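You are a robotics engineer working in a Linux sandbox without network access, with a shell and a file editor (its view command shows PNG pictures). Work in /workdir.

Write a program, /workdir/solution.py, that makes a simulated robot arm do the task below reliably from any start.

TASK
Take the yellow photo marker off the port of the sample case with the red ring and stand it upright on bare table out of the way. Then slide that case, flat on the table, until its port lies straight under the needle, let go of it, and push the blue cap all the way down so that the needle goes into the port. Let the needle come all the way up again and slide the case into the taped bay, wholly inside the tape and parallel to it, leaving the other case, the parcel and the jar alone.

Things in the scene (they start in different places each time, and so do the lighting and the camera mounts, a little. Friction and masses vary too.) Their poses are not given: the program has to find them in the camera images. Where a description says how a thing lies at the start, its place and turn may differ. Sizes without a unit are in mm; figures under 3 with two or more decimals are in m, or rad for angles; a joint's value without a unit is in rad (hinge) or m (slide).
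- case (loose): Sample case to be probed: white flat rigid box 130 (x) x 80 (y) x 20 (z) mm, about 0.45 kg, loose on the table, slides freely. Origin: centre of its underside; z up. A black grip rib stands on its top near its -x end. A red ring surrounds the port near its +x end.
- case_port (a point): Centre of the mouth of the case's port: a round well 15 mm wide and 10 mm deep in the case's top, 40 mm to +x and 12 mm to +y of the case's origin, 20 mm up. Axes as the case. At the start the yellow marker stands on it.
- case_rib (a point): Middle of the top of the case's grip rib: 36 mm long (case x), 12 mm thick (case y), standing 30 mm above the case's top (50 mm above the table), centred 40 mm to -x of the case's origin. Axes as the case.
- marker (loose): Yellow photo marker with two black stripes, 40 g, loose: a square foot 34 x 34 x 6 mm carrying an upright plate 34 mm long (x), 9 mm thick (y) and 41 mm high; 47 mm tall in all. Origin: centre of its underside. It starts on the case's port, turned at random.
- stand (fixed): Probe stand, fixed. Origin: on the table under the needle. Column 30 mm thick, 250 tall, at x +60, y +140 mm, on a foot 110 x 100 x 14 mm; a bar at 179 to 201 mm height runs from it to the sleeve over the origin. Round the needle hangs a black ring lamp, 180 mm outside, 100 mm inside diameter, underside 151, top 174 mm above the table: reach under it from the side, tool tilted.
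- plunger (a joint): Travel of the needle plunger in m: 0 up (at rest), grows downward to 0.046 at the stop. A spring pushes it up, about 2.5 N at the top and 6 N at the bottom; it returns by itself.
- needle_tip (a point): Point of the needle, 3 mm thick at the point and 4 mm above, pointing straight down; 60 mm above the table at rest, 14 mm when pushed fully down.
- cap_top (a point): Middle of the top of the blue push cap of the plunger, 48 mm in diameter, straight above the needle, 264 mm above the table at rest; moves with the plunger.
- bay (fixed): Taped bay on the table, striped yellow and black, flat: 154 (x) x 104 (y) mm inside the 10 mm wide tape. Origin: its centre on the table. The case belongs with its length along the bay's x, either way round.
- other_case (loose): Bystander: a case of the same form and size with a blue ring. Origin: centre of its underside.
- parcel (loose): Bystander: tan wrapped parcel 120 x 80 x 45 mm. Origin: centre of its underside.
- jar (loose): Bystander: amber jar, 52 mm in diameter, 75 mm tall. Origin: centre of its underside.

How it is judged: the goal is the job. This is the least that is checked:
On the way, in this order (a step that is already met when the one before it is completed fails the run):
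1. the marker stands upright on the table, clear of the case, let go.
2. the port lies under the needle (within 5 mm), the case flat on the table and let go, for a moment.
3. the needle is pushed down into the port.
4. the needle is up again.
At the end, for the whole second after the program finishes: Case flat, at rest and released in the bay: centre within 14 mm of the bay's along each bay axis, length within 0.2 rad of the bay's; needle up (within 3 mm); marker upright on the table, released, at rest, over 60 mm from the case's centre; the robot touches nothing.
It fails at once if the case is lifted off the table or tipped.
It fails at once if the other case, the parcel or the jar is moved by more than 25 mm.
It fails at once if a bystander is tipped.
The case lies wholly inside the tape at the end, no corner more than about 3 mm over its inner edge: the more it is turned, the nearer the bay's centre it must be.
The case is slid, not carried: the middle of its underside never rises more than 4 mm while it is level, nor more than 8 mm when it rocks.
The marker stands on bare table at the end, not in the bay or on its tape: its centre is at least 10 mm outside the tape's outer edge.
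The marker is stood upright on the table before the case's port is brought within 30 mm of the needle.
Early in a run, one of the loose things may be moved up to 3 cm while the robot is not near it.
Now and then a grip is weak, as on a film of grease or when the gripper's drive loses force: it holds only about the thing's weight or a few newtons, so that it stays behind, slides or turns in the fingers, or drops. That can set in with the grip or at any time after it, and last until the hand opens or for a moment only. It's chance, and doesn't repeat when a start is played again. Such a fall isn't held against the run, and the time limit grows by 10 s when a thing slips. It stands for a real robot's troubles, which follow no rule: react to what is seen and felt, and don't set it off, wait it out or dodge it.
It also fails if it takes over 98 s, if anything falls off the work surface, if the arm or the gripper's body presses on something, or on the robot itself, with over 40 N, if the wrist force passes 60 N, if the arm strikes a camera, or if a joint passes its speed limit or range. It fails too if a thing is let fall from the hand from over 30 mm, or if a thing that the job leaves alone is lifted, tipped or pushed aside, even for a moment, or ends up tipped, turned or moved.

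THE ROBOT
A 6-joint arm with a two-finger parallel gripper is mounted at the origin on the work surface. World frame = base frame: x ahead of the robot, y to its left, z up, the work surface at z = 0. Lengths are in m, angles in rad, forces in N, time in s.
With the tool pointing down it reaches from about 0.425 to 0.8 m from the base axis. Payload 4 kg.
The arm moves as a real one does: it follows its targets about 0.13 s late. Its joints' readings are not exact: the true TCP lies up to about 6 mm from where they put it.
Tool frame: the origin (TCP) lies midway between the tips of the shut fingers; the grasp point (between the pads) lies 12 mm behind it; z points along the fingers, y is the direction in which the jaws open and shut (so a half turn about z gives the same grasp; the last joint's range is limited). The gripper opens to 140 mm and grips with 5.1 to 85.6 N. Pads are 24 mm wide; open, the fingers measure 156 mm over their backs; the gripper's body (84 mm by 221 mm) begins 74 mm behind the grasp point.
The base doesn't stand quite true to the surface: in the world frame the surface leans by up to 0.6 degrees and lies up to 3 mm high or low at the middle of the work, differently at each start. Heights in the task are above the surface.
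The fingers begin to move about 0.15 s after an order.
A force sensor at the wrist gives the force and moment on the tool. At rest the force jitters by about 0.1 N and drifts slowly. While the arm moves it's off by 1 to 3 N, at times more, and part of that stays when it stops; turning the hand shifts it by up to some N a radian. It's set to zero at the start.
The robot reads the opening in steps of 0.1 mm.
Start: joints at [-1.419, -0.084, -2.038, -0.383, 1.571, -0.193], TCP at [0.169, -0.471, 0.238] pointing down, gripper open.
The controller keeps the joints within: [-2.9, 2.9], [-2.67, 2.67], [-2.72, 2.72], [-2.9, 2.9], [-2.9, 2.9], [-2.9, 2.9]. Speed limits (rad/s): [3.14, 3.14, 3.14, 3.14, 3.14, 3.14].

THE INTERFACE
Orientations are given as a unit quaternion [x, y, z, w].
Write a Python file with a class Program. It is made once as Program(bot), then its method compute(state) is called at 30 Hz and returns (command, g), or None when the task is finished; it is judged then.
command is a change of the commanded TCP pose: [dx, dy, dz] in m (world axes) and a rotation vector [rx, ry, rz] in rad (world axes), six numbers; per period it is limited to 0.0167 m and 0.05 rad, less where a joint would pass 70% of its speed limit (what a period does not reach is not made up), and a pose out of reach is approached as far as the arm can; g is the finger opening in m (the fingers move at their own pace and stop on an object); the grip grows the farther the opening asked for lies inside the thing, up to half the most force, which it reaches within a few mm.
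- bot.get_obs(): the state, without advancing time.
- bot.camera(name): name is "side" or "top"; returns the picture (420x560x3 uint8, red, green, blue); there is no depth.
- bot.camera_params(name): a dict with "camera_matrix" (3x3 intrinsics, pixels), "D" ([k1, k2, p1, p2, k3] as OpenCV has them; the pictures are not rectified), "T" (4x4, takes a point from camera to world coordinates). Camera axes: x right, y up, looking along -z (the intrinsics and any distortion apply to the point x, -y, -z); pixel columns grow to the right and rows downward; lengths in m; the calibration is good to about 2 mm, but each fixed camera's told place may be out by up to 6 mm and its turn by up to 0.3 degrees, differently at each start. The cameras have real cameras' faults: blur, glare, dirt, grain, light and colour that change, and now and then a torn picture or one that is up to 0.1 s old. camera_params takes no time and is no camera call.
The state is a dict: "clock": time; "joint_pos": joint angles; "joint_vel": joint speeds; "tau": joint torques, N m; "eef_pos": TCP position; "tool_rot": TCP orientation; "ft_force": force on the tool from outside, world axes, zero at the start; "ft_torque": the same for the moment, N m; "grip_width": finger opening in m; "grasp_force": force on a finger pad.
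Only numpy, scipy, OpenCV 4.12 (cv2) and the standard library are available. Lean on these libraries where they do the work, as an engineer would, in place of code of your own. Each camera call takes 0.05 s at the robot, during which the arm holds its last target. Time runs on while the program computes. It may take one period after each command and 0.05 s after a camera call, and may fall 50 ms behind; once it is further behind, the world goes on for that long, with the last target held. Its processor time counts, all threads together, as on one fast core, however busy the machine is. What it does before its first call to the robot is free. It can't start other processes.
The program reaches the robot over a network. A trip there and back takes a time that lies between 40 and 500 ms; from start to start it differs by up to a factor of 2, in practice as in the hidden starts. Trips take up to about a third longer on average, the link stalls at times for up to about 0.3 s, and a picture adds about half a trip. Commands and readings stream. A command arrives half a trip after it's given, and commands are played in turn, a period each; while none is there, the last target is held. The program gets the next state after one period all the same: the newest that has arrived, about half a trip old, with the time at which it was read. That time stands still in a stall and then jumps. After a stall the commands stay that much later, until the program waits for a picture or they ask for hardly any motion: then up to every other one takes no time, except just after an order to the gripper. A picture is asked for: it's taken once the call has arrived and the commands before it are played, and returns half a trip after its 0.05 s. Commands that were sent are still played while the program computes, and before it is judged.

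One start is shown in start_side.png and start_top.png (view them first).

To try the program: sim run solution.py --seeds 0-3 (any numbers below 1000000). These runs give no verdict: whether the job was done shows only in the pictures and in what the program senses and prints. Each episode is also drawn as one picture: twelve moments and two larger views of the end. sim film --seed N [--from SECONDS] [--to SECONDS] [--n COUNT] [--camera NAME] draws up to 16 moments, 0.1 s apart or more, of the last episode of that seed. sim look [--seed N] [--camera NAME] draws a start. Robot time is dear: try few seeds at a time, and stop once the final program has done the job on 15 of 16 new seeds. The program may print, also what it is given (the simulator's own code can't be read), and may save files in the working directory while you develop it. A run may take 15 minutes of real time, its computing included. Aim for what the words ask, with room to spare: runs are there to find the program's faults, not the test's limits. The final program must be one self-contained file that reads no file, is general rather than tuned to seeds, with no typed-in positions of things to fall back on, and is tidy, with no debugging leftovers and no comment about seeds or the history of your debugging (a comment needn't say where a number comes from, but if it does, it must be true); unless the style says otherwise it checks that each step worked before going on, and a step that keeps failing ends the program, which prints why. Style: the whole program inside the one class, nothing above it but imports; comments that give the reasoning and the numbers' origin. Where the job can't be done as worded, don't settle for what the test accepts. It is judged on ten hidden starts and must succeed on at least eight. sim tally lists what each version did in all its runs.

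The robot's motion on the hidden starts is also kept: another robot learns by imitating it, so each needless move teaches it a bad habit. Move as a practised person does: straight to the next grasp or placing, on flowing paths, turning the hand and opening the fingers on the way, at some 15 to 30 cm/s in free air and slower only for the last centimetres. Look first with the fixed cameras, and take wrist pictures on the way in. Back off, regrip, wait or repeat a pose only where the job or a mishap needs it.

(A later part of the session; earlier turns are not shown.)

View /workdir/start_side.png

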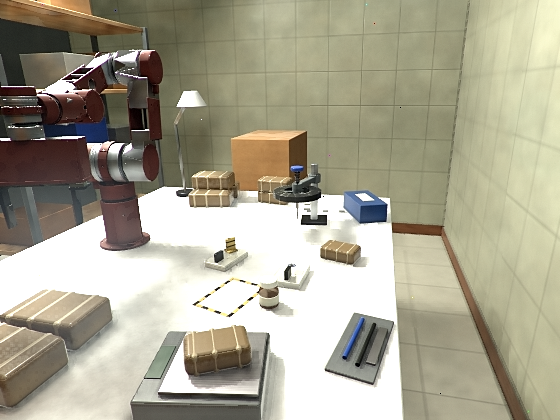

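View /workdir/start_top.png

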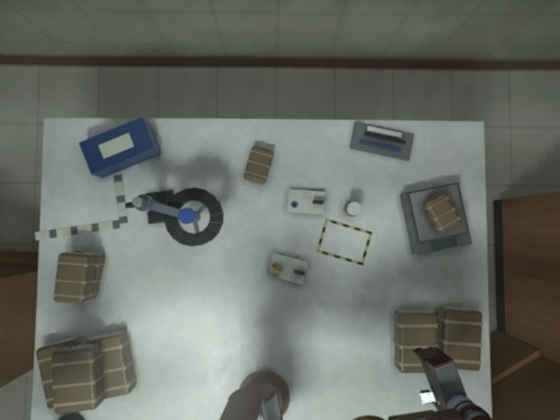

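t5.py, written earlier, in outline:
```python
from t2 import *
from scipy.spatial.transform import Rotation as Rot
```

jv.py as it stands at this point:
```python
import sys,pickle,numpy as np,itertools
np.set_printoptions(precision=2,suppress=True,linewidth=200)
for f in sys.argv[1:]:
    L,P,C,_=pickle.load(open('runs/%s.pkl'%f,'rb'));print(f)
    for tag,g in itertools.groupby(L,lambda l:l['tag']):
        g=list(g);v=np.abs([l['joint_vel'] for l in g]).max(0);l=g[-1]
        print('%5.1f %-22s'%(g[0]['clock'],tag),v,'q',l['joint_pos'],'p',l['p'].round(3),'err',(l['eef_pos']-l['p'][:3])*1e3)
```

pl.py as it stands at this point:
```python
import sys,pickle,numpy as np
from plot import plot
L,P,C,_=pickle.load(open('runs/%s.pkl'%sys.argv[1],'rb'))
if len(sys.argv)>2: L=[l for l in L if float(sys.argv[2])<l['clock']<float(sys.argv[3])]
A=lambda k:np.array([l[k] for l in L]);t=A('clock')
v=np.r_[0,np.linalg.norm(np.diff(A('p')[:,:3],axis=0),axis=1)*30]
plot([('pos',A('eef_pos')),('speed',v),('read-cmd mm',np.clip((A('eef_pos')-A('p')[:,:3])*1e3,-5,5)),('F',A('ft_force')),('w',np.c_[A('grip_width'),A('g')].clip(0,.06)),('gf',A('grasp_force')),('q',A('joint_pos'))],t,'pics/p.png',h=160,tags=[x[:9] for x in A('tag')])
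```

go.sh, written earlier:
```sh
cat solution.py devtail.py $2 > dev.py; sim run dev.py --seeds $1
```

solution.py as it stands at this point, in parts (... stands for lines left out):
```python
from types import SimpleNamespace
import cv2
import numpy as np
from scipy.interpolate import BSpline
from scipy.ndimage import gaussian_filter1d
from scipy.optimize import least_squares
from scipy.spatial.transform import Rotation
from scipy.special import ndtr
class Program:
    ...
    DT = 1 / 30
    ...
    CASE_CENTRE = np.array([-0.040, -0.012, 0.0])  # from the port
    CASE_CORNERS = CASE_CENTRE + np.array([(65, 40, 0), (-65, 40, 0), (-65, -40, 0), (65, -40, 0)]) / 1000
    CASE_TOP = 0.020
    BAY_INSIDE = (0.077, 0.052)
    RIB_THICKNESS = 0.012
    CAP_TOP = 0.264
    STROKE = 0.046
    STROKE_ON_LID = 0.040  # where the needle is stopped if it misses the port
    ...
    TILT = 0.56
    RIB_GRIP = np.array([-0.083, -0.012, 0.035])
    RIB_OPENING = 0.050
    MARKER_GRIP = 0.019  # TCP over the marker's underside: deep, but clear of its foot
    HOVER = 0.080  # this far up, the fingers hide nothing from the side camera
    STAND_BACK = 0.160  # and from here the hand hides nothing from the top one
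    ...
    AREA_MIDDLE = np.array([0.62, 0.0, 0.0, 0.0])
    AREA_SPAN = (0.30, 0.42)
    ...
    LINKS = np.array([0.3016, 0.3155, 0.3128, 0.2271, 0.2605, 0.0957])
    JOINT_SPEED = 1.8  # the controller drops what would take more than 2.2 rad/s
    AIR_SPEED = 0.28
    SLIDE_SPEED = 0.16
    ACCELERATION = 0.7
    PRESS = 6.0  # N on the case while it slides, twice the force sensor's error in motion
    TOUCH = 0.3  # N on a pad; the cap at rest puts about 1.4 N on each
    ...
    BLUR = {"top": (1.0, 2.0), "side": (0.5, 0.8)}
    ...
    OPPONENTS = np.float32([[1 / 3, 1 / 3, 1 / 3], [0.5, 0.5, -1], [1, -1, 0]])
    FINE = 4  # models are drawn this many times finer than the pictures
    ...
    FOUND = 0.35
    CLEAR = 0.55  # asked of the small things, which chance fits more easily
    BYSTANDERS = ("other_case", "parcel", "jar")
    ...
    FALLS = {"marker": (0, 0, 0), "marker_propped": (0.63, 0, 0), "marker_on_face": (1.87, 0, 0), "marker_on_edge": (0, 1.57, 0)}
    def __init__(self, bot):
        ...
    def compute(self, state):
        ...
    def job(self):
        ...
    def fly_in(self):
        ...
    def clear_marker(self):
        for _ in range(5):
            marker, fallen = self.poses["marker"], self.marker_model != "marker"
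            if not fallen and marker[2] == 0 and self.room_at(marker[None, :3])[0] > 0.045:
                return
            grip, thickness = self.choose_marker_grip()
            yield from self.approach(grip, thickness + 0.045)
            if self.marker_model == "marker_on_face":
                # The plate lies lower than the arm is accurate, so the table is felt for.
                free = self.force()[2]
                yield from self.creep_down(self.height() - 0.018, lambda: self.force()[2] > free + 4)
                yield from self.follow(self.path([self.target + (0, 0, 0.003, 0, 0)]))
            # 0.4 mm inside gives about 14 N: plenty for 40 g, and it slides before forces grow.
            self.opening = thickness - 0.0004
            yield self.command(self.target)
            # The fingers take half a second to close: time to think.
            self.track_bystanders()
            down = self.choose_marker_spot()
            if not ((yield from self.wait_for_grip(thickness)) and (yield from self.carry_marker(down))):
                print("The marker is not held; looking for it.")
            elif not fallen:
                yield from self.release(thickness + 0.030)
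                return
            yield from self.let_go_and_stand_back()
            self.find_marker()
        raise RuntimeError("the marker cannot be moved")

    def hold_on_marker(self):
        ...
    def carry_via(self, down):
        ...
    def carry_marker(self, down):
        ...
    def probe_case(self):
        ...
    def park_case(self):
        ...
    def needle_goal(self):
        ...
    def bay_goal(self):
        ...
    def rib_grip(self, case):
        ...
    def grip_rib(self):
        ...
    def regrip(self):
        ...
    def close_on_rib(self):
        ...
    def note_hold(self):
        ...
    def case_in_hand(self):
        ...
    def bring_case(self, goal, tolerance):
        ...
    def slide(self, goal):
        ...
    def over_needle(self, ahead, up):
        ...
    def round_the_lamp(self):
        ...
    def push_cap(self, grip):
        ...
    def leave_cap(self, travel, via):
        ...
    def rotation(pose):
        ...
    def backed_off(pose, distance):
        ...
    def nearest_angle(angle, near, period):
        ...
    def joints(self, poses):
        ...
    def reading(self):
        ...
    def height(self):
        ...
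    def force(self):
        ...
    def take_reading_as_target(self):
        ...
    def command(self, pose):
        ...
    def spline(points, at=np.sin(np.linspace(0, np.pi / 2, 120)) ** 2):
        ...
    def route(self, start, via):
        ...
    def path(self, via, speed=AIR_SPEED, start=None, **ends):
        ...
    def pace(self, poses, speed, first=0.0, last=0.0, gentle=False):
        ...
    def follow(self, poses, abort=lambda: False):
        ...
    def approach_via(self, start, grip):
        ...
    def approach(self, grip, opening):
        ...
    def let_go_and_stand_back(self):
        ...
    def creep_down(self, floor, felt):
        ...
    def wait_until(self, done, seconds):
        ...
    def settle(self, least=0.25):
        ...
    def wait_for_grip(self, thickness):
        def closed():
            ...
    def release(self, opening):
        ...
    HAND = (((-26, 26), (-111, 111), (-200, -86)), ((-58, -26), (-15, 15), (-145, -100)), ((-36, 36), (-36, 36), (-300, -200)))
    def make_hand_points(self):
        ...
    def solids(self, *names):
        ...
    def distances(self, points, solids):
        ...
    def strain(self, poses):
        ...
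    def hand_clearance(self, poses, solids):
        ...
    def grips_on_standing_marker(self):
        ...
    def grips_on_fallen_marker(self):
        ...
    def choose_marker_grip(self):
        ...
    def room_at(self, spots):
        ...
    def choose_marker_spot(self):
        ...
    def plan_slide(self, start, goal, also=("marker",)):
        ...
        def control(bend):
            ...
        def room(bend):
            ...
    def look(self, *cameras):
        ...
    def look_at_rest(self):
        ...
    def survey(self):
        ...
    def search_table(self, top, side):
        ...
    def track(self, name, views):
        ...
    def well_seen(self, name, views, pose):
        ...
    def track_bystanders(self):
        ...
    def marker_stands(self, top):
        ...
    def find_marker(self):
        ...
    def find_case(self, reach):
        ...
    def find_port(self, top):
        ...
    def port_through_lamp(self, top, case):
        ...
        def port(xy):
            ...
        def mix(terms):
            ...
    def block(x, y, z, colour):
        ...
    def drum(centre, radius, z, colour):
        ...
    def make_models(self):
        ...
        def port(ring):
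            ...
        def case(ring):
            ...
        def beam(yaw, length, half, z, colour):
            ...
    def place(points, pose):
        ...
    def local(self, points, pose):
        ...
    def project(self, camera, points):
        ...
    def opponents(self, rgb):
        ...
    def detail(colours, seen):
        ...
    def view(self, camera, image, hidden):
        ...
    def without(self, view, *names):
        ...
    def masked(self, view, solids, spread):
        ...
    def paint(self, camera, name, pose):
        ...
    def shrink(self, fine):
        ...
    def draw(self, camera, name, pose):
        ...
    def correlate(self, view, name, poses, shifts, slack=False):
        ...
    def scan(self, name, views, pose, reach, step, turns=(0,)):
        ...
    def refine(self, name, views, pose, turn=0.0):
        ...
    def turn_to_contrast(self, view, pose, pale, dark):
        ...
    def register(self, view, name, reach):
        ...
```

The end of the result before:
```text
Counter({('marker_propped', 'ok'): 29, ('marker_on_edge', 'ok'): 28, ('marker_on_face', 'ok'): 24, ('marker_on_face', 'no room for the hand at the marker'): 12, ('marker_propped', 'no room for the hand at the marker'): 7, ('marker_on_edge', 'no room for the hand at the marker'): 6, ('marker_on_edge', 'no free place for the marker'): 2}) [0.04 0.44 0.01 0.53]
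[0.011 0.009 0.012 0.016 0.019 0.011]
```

```bash
cd /workdir && cat > t13.py <<'EOF'
from t5 import *
np.set_printoptions(precision=2);rng=np.random.default_rng(0)
for n,(d,P) in enumerate(zip(D,res)):
    V=Program(Bot(d));V.state=d['st'];V.poses={k:v.copy() for k,v in P.items()};V.take_reading_as_target()
    g,th=V.choose_marker_grip();V.target=g;s=V.choose_marker_spot()
    dirn=(s-g)[:2]/np.linalg.norm((s-g)[:2])
    for name in list(V.FALLS)[1:]:
        V.poses={k:v.copy() for k,v in P.items()}
        q=g[:2].copy()
        while V.distances(np.r_[q,.005][None],V.solids('case')).min()<(.014 if 'prop' in name else .025): q+=dirn*.002
        a=np.arctan2(*dirn[::-1])+rng.normal()*.3
        if name!='marker_on_face': continue
        z=-min(p[:,2].min() for p,_ in V.models[name][0])
        V.poses['marker']=np.r_[q,z,a+(np.pi/2 if V.FALLS[name][0] else 0)];V.marker_model=name
        V.target=V.backed_off(np.r_[q+dirn*.02,.05,g[3:]],V.STAND_BACK)
        try: V.choose_marker_grip()
        except RuntimeError:
            print(n)
            for c,p,t in list(V.grips_on_fallen_marker())[:2]: print('  ',p,V.strain(p),V.joints(p)[0])
EOF
python3 t13.py
```

```text
10
   [ 0.39 -0.13  0.02  0.4   0.55] [0.16] [-0.9   1.1  -2.71 -2.4   2.1  -1.26]
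   [ 0.39 -0.13  0.02  0.4   0.75] [0.15] [-1.03  1.33 -2.7  -2.58  2.31 -1.39]
14
   [ 0.39 -0.08  0.02  0.12  0.55] [0.25] [-0.71  1.55 -2.64 -3.    1.97 -0.76]
   [ 0.39 -0.08  0.02  0.12  0.75] [0.49] [-0.85  1.83 -2.5  -3.24  2.17 -0.82]
16
24
   [ 0.42  0.03  0.02 -0.31  0.55] [0.16] [-0.08  1.46 -2.49 -2.91  1.45  0.2 ]
   [ 0.42  0.03  0.02 -0.31  0.75] [0.4] [-0.04  1.7  -2.3  -3.15  1.39  0.2 ]
26
27
   [ 0.41  0.03  0.02 -0.02  0.55] [0.32] [-0.23  1.57 -2.53 -3.07  1.68 -0.18]
   [ 0.41  0.03  0.02 -0.02  0.75] [0.56] [-0.27  1.82 -2.33 -3.31  1.74 -0.19]
28
   [ 0.38 -0.13  0.02  0.71  0.55] [0.21] [-0.95  0.66 -2.76 -1.8   2.12 -1.68]
   [ 0.38 -0.13  0.02  0.71  0.75] [0.22] [-1.07  0.65 -2.77 -1.65  2.3  -1.86]
29
   [ 0.43 -0.01  0.02 -0.32  0.55] [0.16] [-0.2   1.45 -2.48 -2.91  1.5   0.11]
   [ 0.43 -0.01  0.02 -0.32  0.75] [0.41] [-0.17  1.7  -2.29 -3.16  1.47  0.11]
30
   [ 0.35 -0.1   0.02  0.83  0.55] [0.29] [-0.94  0.57 -2.84 -1.71  2.11 -1.81]
   [ 0.35 -0.1   0.02  0.83  0.75] [0.28] [-1.07  0.47 -2.83 -1.43  2.27 -2.01]
31
   [ 0.39 -0.07  0.02  0.07  0.55] [0.3] [-0.65  1.58 -2.61 -3.05  1.92 -0.64]
   [ 0.39 -0.07  0.02  0.07  0.75] [0.53] [-0.77  1.85 -2.45 -3.28  2.1  -0.69]
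34
   [ 0.39 -0.05  0.02  0.08  0.55] [0.38] [-0.6   1.65 -2.61 -3.13  1.91 -0.61]
   [ 0.39 -0.05  0.02  0.08  0.75] [0.6] [-0.73  1.91 -2.44 -3.35  2.09 -0.66]
35
   [ 0.38 -0.14  0.02  0.19  0.55] [0.16] [-0.93  1.35 -2.71 -2.75  2.06 -1.06]
   [ 0.38 -0.14  0.02  0.19  0.75] [0.22] [-1.08  1.64 -2.64 -2.97  2.28 -1.17]
```

```bash
cd /workdir && bash go.sh 21-22 i3.py
```

```text
seed 21: ran (44.53 s, 1.02 s of it while the program computed)
  peaks : {'wrist_N': 20.53, 'joint_speed': 0.58}
    log 18946.pkl
      4.5 track case False [  1.8   1.2   0.  -75.9] 0.41 vs 0.42
      INJ drop at step 5 6.1833
    The marker is not held; looking for it.
      8.4 marker found marker_propped [0.489 0.028 0.01  5.136] 0.48
    The marker is not held; looking for it.
      13.4 marker found marker_on_face [0.46  0.007 0.018 4.267] 0.57
      23.3 marker found marker [0.434 0.024 0.    1.139] 0.54
      26.8 port d [ 7. -1.] 0.94 goal [-134.6   99.7]
      26.8 marker [-0.5 -1.3] 0.84
      28.6 slide True Fz 0.3..6.0 gf min 43 dz -0.8
      28.8 port d [-3.9 -1. ] 0.84 goal [-4.8 -0.9]
      29.5 port d [ 0.9 -1.9] 0.84 goal [ 1.  -1.7]
      34.8 travel 45.8
      40.6 slide True Fz 2.8..10.1 gf min 43 dz 0.0
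      40.8 port d [ 5.2 -0.2] 0.92 goal [5.8 2.1]
      41.6 port d [-0.4  0.2] 0.91 goal [ 0.2 -0.4]
      43.1 case d [ 0.2  0.5  0.  -0.8] 0.55
    Done.
seed 22: ran (32.93 s, 0.59 s of it while the program computed)
  peaks : {'wrist_N': 29.19, 'joint_speed': 0.56}
    log 40370.pkl
      INJ drop at step 1 5.9917
    The marker is not held; looking for it.
      8.5 marker found marker [0.516 0.032 0.02  0.923] 0.46
      15.8 port d [1. 0.] 0.94 goal [  -9.5 -123. ]
      15.8 track other_case False [-41.5 -28.5   0.   -0.4] 0.42 vs 0.42
      15.8 marker [-3.2 -3.8] 0.56
      17.2 slide True Fz 2.0..6.5 gf min 42 dz -0.4
      17.4 port d [-0.7 -0.1] 0.56 goal [-0.8 -0.4]
      23.3 travel 47.0
      29.8 slide True Fz 5.2..10.8 gf min 43 dz 1.3
      30.1 port d [-1.2 -0.4] 0.91 goal [-0.2  1.2]
      31.5 case d [-1.5 -0.5  0.   6.4] 0.60
    Done.
2 run
```

```bash
cd /workdir && python3 jv.py 18946 | sed -n 8,30p; sim film --seed 21 --from 14.5 --to 24 --n 16 --camera side;python3 pl.py 18946 13 28
```

View /workdir/pics/p.png

```text
  6.8 let_go_and_stand_back  [0.26 0.68 0.53 1.17 0.1  0.29] q [-0.55  0.03 -2.15 -0.34  2.07 -2.1 ] p [ 0.47 -0.06  0.19  1.48  0.56] err [  1.78  22.88 -36.16]
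  7.9 approach               [0.45 1.27 1.02 1.77 0.49 1.59] q [-0.28  0.54 -2.58 -1.8   1.77 -0.7 ] p [0.48 0.02 0.03 0.42 0.3 ] err [-3.82 -5.7  32.88]
 10.3 clear_marker           [0.08 0.6  0.17 0.42 0.07 0.19] q [-0.28  0.55 -2.58 -1.8   1.77 -0.69] p [0.48 0.02 0.03 0.42 0.3 ] err [-3.48 -5.52 31.26]
 10.3 wait_for_grip          [0.08 0.61 0.18 0.39 0.06 0.15] q [-0.26  0.71 -2.53 -1.91  1.76 -0.66] p [0.48 0.02 0.03 0.42 0.3 ] err [ 0.67 -0.46  0.72]
 11.6 release                [0.   0.   0.   0.01 0.02 0.  ] q [-0.26  0.71 -2.53 -1.91  1.76 -0.66] p [0.48 0.02 0.03 0.42 0.3 ] err [ 0.46 -0.46  0.5 ]
 11.9 let_go_and_stand_back  [0.13 1.77 0.35 1.67 0.03 0.14] q [-0.33 -0.09 -2.67 -1.23  1.77 -0.73] p [0.43 0.   0.18 0.42 0.3 ] err [  9.3    4.43 -32.89]
 12.9 approach               [0.34 1.57 0.55 1.79 0.43 1.19] q [-0.06  1.32 -2.5  -2.77  1.37  0.33] p [ 0.44  0.02  0.01 -0.45  0.55] err [-4.04  3.59 13.28]
 15.7 creep_down             [0.04 0.15 0.21 0.07 0.01 0.03] q [-0.06  1.38 -2.44 -2.77  1.37  0.33] p [ 0.44  0.02  0.01 -0.45  0.55] err [ 0.95 -0.41  0.95]
 17.7 clear_marker           [0. 0. 0. 0. 0. 0.] q [-0.06  1.38 -2.44 -2.77  1.37  0.33] p [ 0.44  0.02  0.01 -0.45  0.55] err [ 0.94 -0.39 -2.06]
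 17.8 wait_for_grip          [0.   0.08 0.06 0.01 0.02 0.  ] q [-0.06  1.37 -2.45 -2.76  1.37  0.33] p [ 0.44  0.02  0.01 -0.45  0.55] err [ 0.95 -0.42  0.9 ]
 18.5 carry_marker           [0.17 1.55 1.17 1.82 0.26 0.17] q [-0.27  0.62 -1.55  0.27  1.71  0.12] p [ 0.41  0.02  0.03 -0.45 -0.9 ] err [-3.2   0.15  8.97]
 20.8 creep_down             [0.01 0.31 0.3  0.25 0.02 0.04] q [-0.27  0.67 -1.51  0.28  1.71  0.11] p [ 0.41  0.02  0.03 -0.45 -0.9 ] err [ 0.69 -0.32  1.  ]
 21.5 release                [0.   0.02 0.02 0.02 0.01 0.01] q [-0.27  0.67 -1.51  0.28  1.71  0.11] p [ 0.41  0.02  0.03 -0.45 -0.9 ] err [ 1.25 -0.47  0.28]
 21.9 let_go_and_stand_back  [0.06 0.55 1.49 0.95 0.04 0.03] q [-0.29  0.87 -0.89  0.71  1.69  0.1 ] p [ 0.53 -0.03  0.13 -0.45 -0.9 ] err [-22.29  10.92 -20.32]
 22.9 approach               [0.57 1.03 1.78 1.78 0.97 1.54] q [-0.6   0.45 -2.33 -1.12  2.12 -1.76] p [ 0.51 -0.06  0.04  1.13  0.56] err [-1.2  -8.55 14.5 ]
 25.9 close_on_rib           [0.06 0.27 0.02 0.26 0.04 0.01] q [-0.6   0.47 -2.33 -1.13  2.12 -1.76] p [ 0.51 -0.06  0.04  1.13  0.56] err [-0.51 -7.07 12.02]
 26.0 wait_for_grip          [0.06 0.24 0.01 0.24 0.03 0.05] q [-0.59  0.51 -2.33 -1.18  2.12 -1.75] p [ 0.51 -0.06  0.04  1.13  0.56] err [ 0.81 -0.33  1.15]
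 26.5 settle                 [0.01 0.   0.02 0.02 0.01 0.38] q [-0.59  0.52 -2.33 -1.18  2.12 -1.75] p [ 0.51 -0.06  0.04  1.13  0.56] err [ 0.78 -0.38  1.  ]
 26.6 slide                  [0.33 0.14 0.21 0.11 0.02 0.17] q [-0.26  0.65 -2.16 -1.24  2.13 -1.58] p [0.56 0.1  0.03 1.32 0.56] err [ -4.23 -10.32   0.28]
 28.3 settle                 [0.11 0.06 0.1  0.01 0.   0.06] q [-0.24  0.66 -2.15 -1.24  2.13 -1.57] p [0.56 0.1  0.03 1.32 0.56] err [-0.31 -0.65  0.15]
 28.6 slide                  [0.01 0.01 0.01 0.   0.   0.01] q [-0.24  0.66 -2.14 -1.24  2.13 -1.57] p [0.57 0.1  0.03 1.32 0.56] err [-4.82 -1.03  0.51]
 29.0 settle                 [0.02 0.05 0.11 0.04 0.01 0.02] q [-0.24  0.67 -2.13 -1.23  2.13 -1.56] p [0.57 0.1  0.03 1.32 0.56] err [0.17 0.03 0.43]
 29.3 release                [0.   0.   0.01 0.01 0.07 0.  ] q [-0.24  0.67 -2.12 -1.23  2.13 -1.56] p [0.57 0.1  0.03 1.32 0.56] err [0.33 0.12 0.54]
picture: /workdir/pics/part_3_21.png
```

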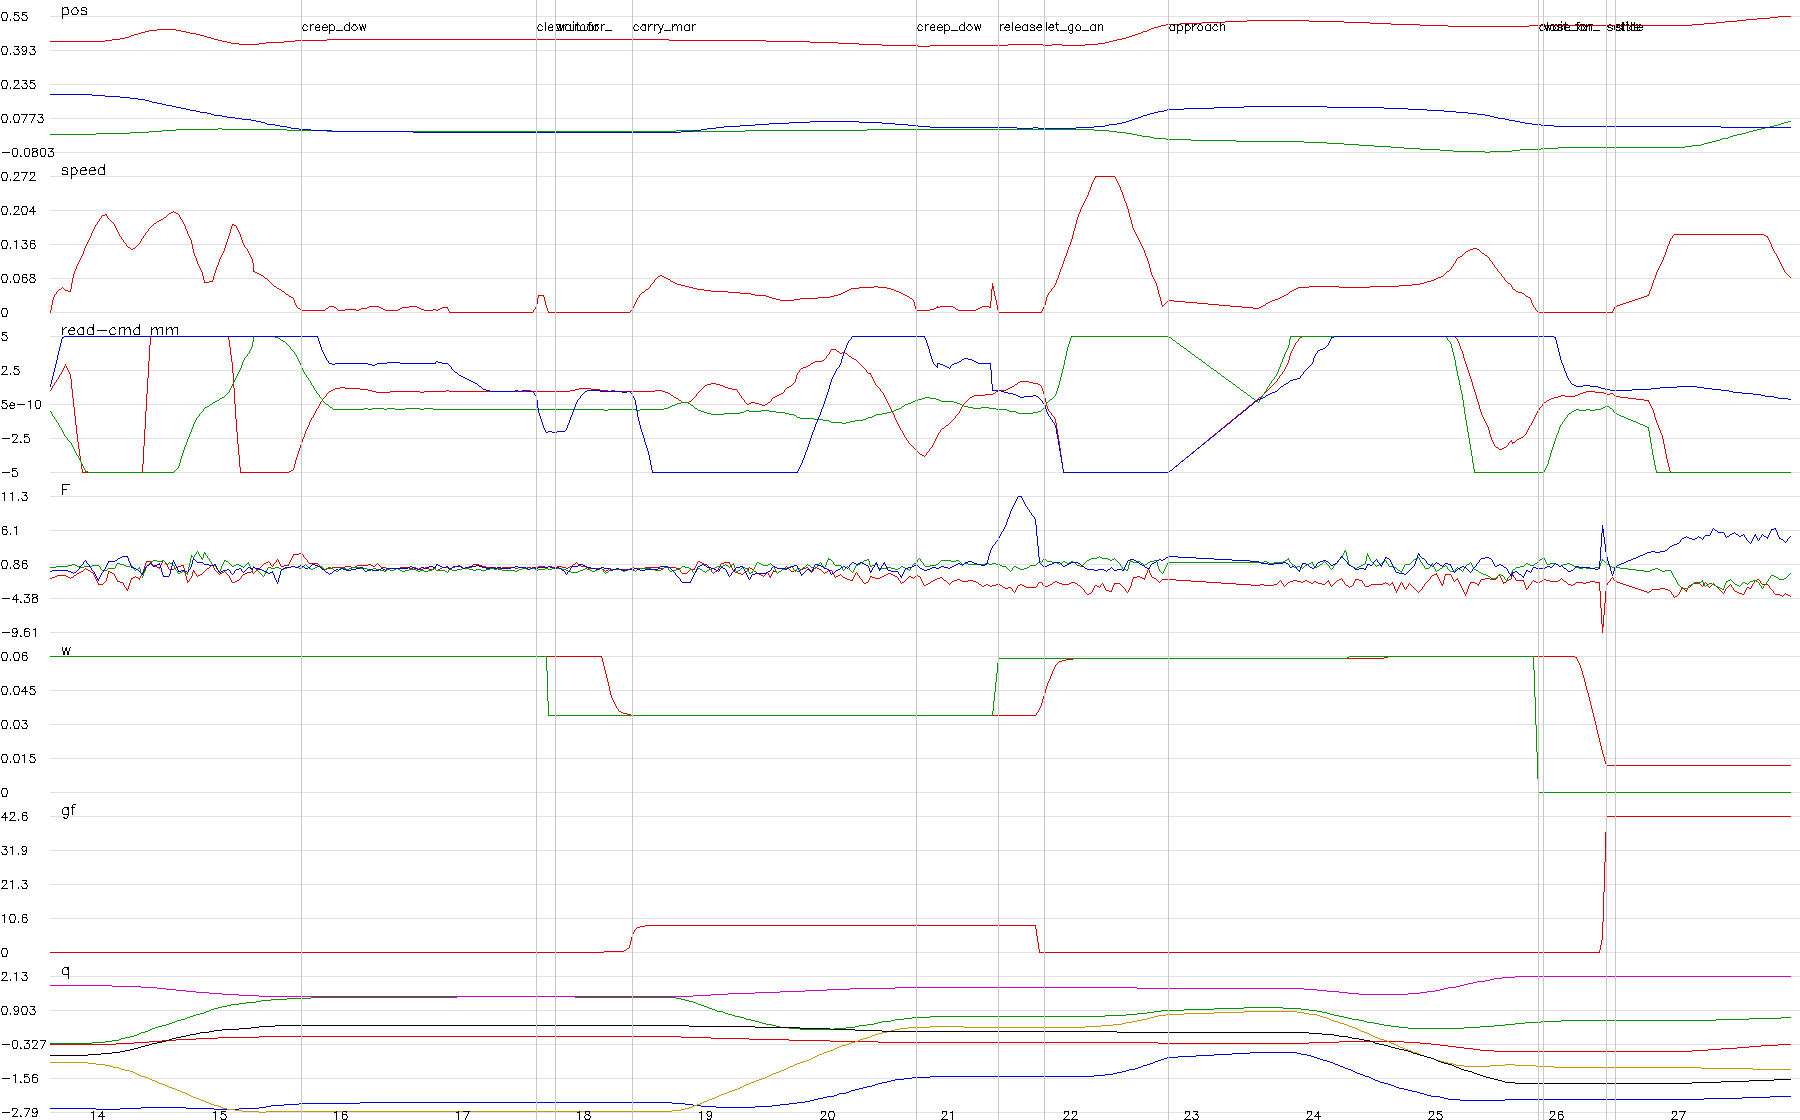

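```bash
cd /workdir && sed -i 's/self.creep_down(self.height() - 0.018,/self.creep_down(grip[2] - 0.018,/' solution.py && (echo "FAULTS=('drop',);DROP=(3,6,9,12,16)"; cat inj.py) > i3.py && bash go.sh 26-29 i3.py
```

```text
seed 26: ran (38.88 s, 0.76 s of it while the program computed)
  peaks : {'wrist_N': 21.52, 'joint_speed': 0.43}
    log 5963.pkl
      4.3 track case False [ -2. -14.   0.  22.] 0.43 vs 0.44
      INJ drop at step 12 6.2
    The marker is not held; looking for it.
      8.3 marker found marker [ 0.481 -0.027  0.     1.685] 0.47
      15.9 port d [-3.2  0. ] 0.95 goal [ -83.9 -160.8]
      15.9 marker [-1.3  0.5] 0.87
      17.8 slide True Fz -0.5..4.4 gf min 32 dz -1.6
      18.0 port d [-0.8 -2.5] 0.87 goal [-1.7 -2.5]
      18.7 port d [ 0.6 -0.4] 0.87 goal [ 1.  -0.3]
      23.9 travel 46.9
      26.4 track parcel False [ -4.2  -1.    0.  -12.9] 0.66 vs 0.64
    The case is not held as it should be; taking it afresh.
      30.2 case d [18.5 78.2  0.  29.5] 0.78
      32.4 port d [-0.5 -3.1] 0.78 goal [ 1.  -5.2]
      35.8 slide True Fz 5.4..10.6 gf min 43 dz 0.9
      36.0 port d [-0.8  1. ] 0.92 goal [-1.   1.3]
      37.5 case d [ 0.5 -0.3  0.  -6.5] 0.66
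    Done.
seed 27: ran (34.06 s, 0.6 s of it while the program computed)
  peaks : {'wrist_N': 18.56, 'joint_speed': 0.56}
    log 41300.pkl
      INJ drop at step 3 5.7083
    The marker is not held; looking for it.
      8.2 marker found marker [0.475 0.034 0.02  0.677] 0.47
      16.2 port d [ 8.6 -3.8] 0.91 goal [ -59.1 -161.8]
      16.2 marker [  5.5 -11.3] 0.82
      18.0 slide True Fz 5.6..9.6 gf min 43 dz -0.0
      18.3 port d [0.7 0.7] 0.82 goal [1.3 1.9]
      18.9 port d [-0.5  0.1] 0.82 goal [-0.3  1.7]
      25.1 travel 46.7
      31.1 slide True Fz 2.6..8.7 gf min 43 dz -0.5
      31.3 port d [ 0.  -0.2] 0.90 goal [-0.3  2.2]
      32.7 case d [  0.8  -0.3   0.  -21.1] 0.53
    Done.
seed 28: ran (32.87 s, 0.62 s of it while the program computed)
  peaks : {'wrist_N': 20.11, 'joint_speed': 0.31}
    log 63593.pkl
      5.3 track other_case False [ 2.  -1.   0.  13.7] 0.35 vs 0.34
      INJ drop at step 12 6.225
    The marker is not held; looking for it.
      8.2 marker found marker [ 0.388 -0.123  0.     1.882] 0.53
      14.9 port d [ 1.6 -1. ] 0.91 goal [-223.3  -11.4]
      14.9 marker [-0.5  0. ] 0.72
      17.6 slide True Fz 5.7..9.4 gf min 43 dz 0.9
      17.8 port d [-1.3  0.9] 0.72 goal [-1.9  1.8]
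      18.4 port d [0.9 0.2] 0.72 goal [0.3 2.3]
      19.0 port d [-0.2  0.6] 0.72 goal [0.2 1.9]
      24.2 travel 47.0
      29.9 slide True Fz 3.3..8.2 gf min 43 dz -0.5
      30.1 port d [0.2 1.8] 0.90 goal [0.5 2.1]
      31.5 case d [-3.2 -0.5  0.  -3.2] 0.56
    Done.
seed 29: ran (29.89 s, 0.56 s of it while the program computed)
  peaks : {'wrist_N': 24.87, 'joint_speed': 0.37}
    log 67183.pkl
      INJ drop at step 12 6.125
    The marker is not held; looking for it.
      8.3 marker found marker [ 0.341 -0.105  0.     1.168] 0.57
      10.9 port d [1.6 1.8] 0.90 goal [-125.9  172.8]
      10.9 marker [0.2 0.3] 0.89
      13.4 slide True Fz -1.3..3.2 gf min 43 dz -2.9
      13.6 port d [-2.1 -0.4] 0.89 goal [-2.4 -0.4]
      14.2 port d [-1.4 -0.9] 0.89 goal [-1.4 -0.8]
      19.5 travel 46.7
      26.1 slide True Fz 7.3..14.1 gf min 43 dz 3.0
      26.3 port d [5.8 2.2] 0.88 goal [6.9 3. ]
      27.0 port d [ 0.  -0.2] 0.92 goal [ 0.4 -1. ]
      28.5 case d [-0.8 -0.3  0.  -8.5] 0.64
    Done.
4 run
```

```bash
cd /workdir && python3 pl.py 5963 25 39
```

View /workdir/pics/p.png

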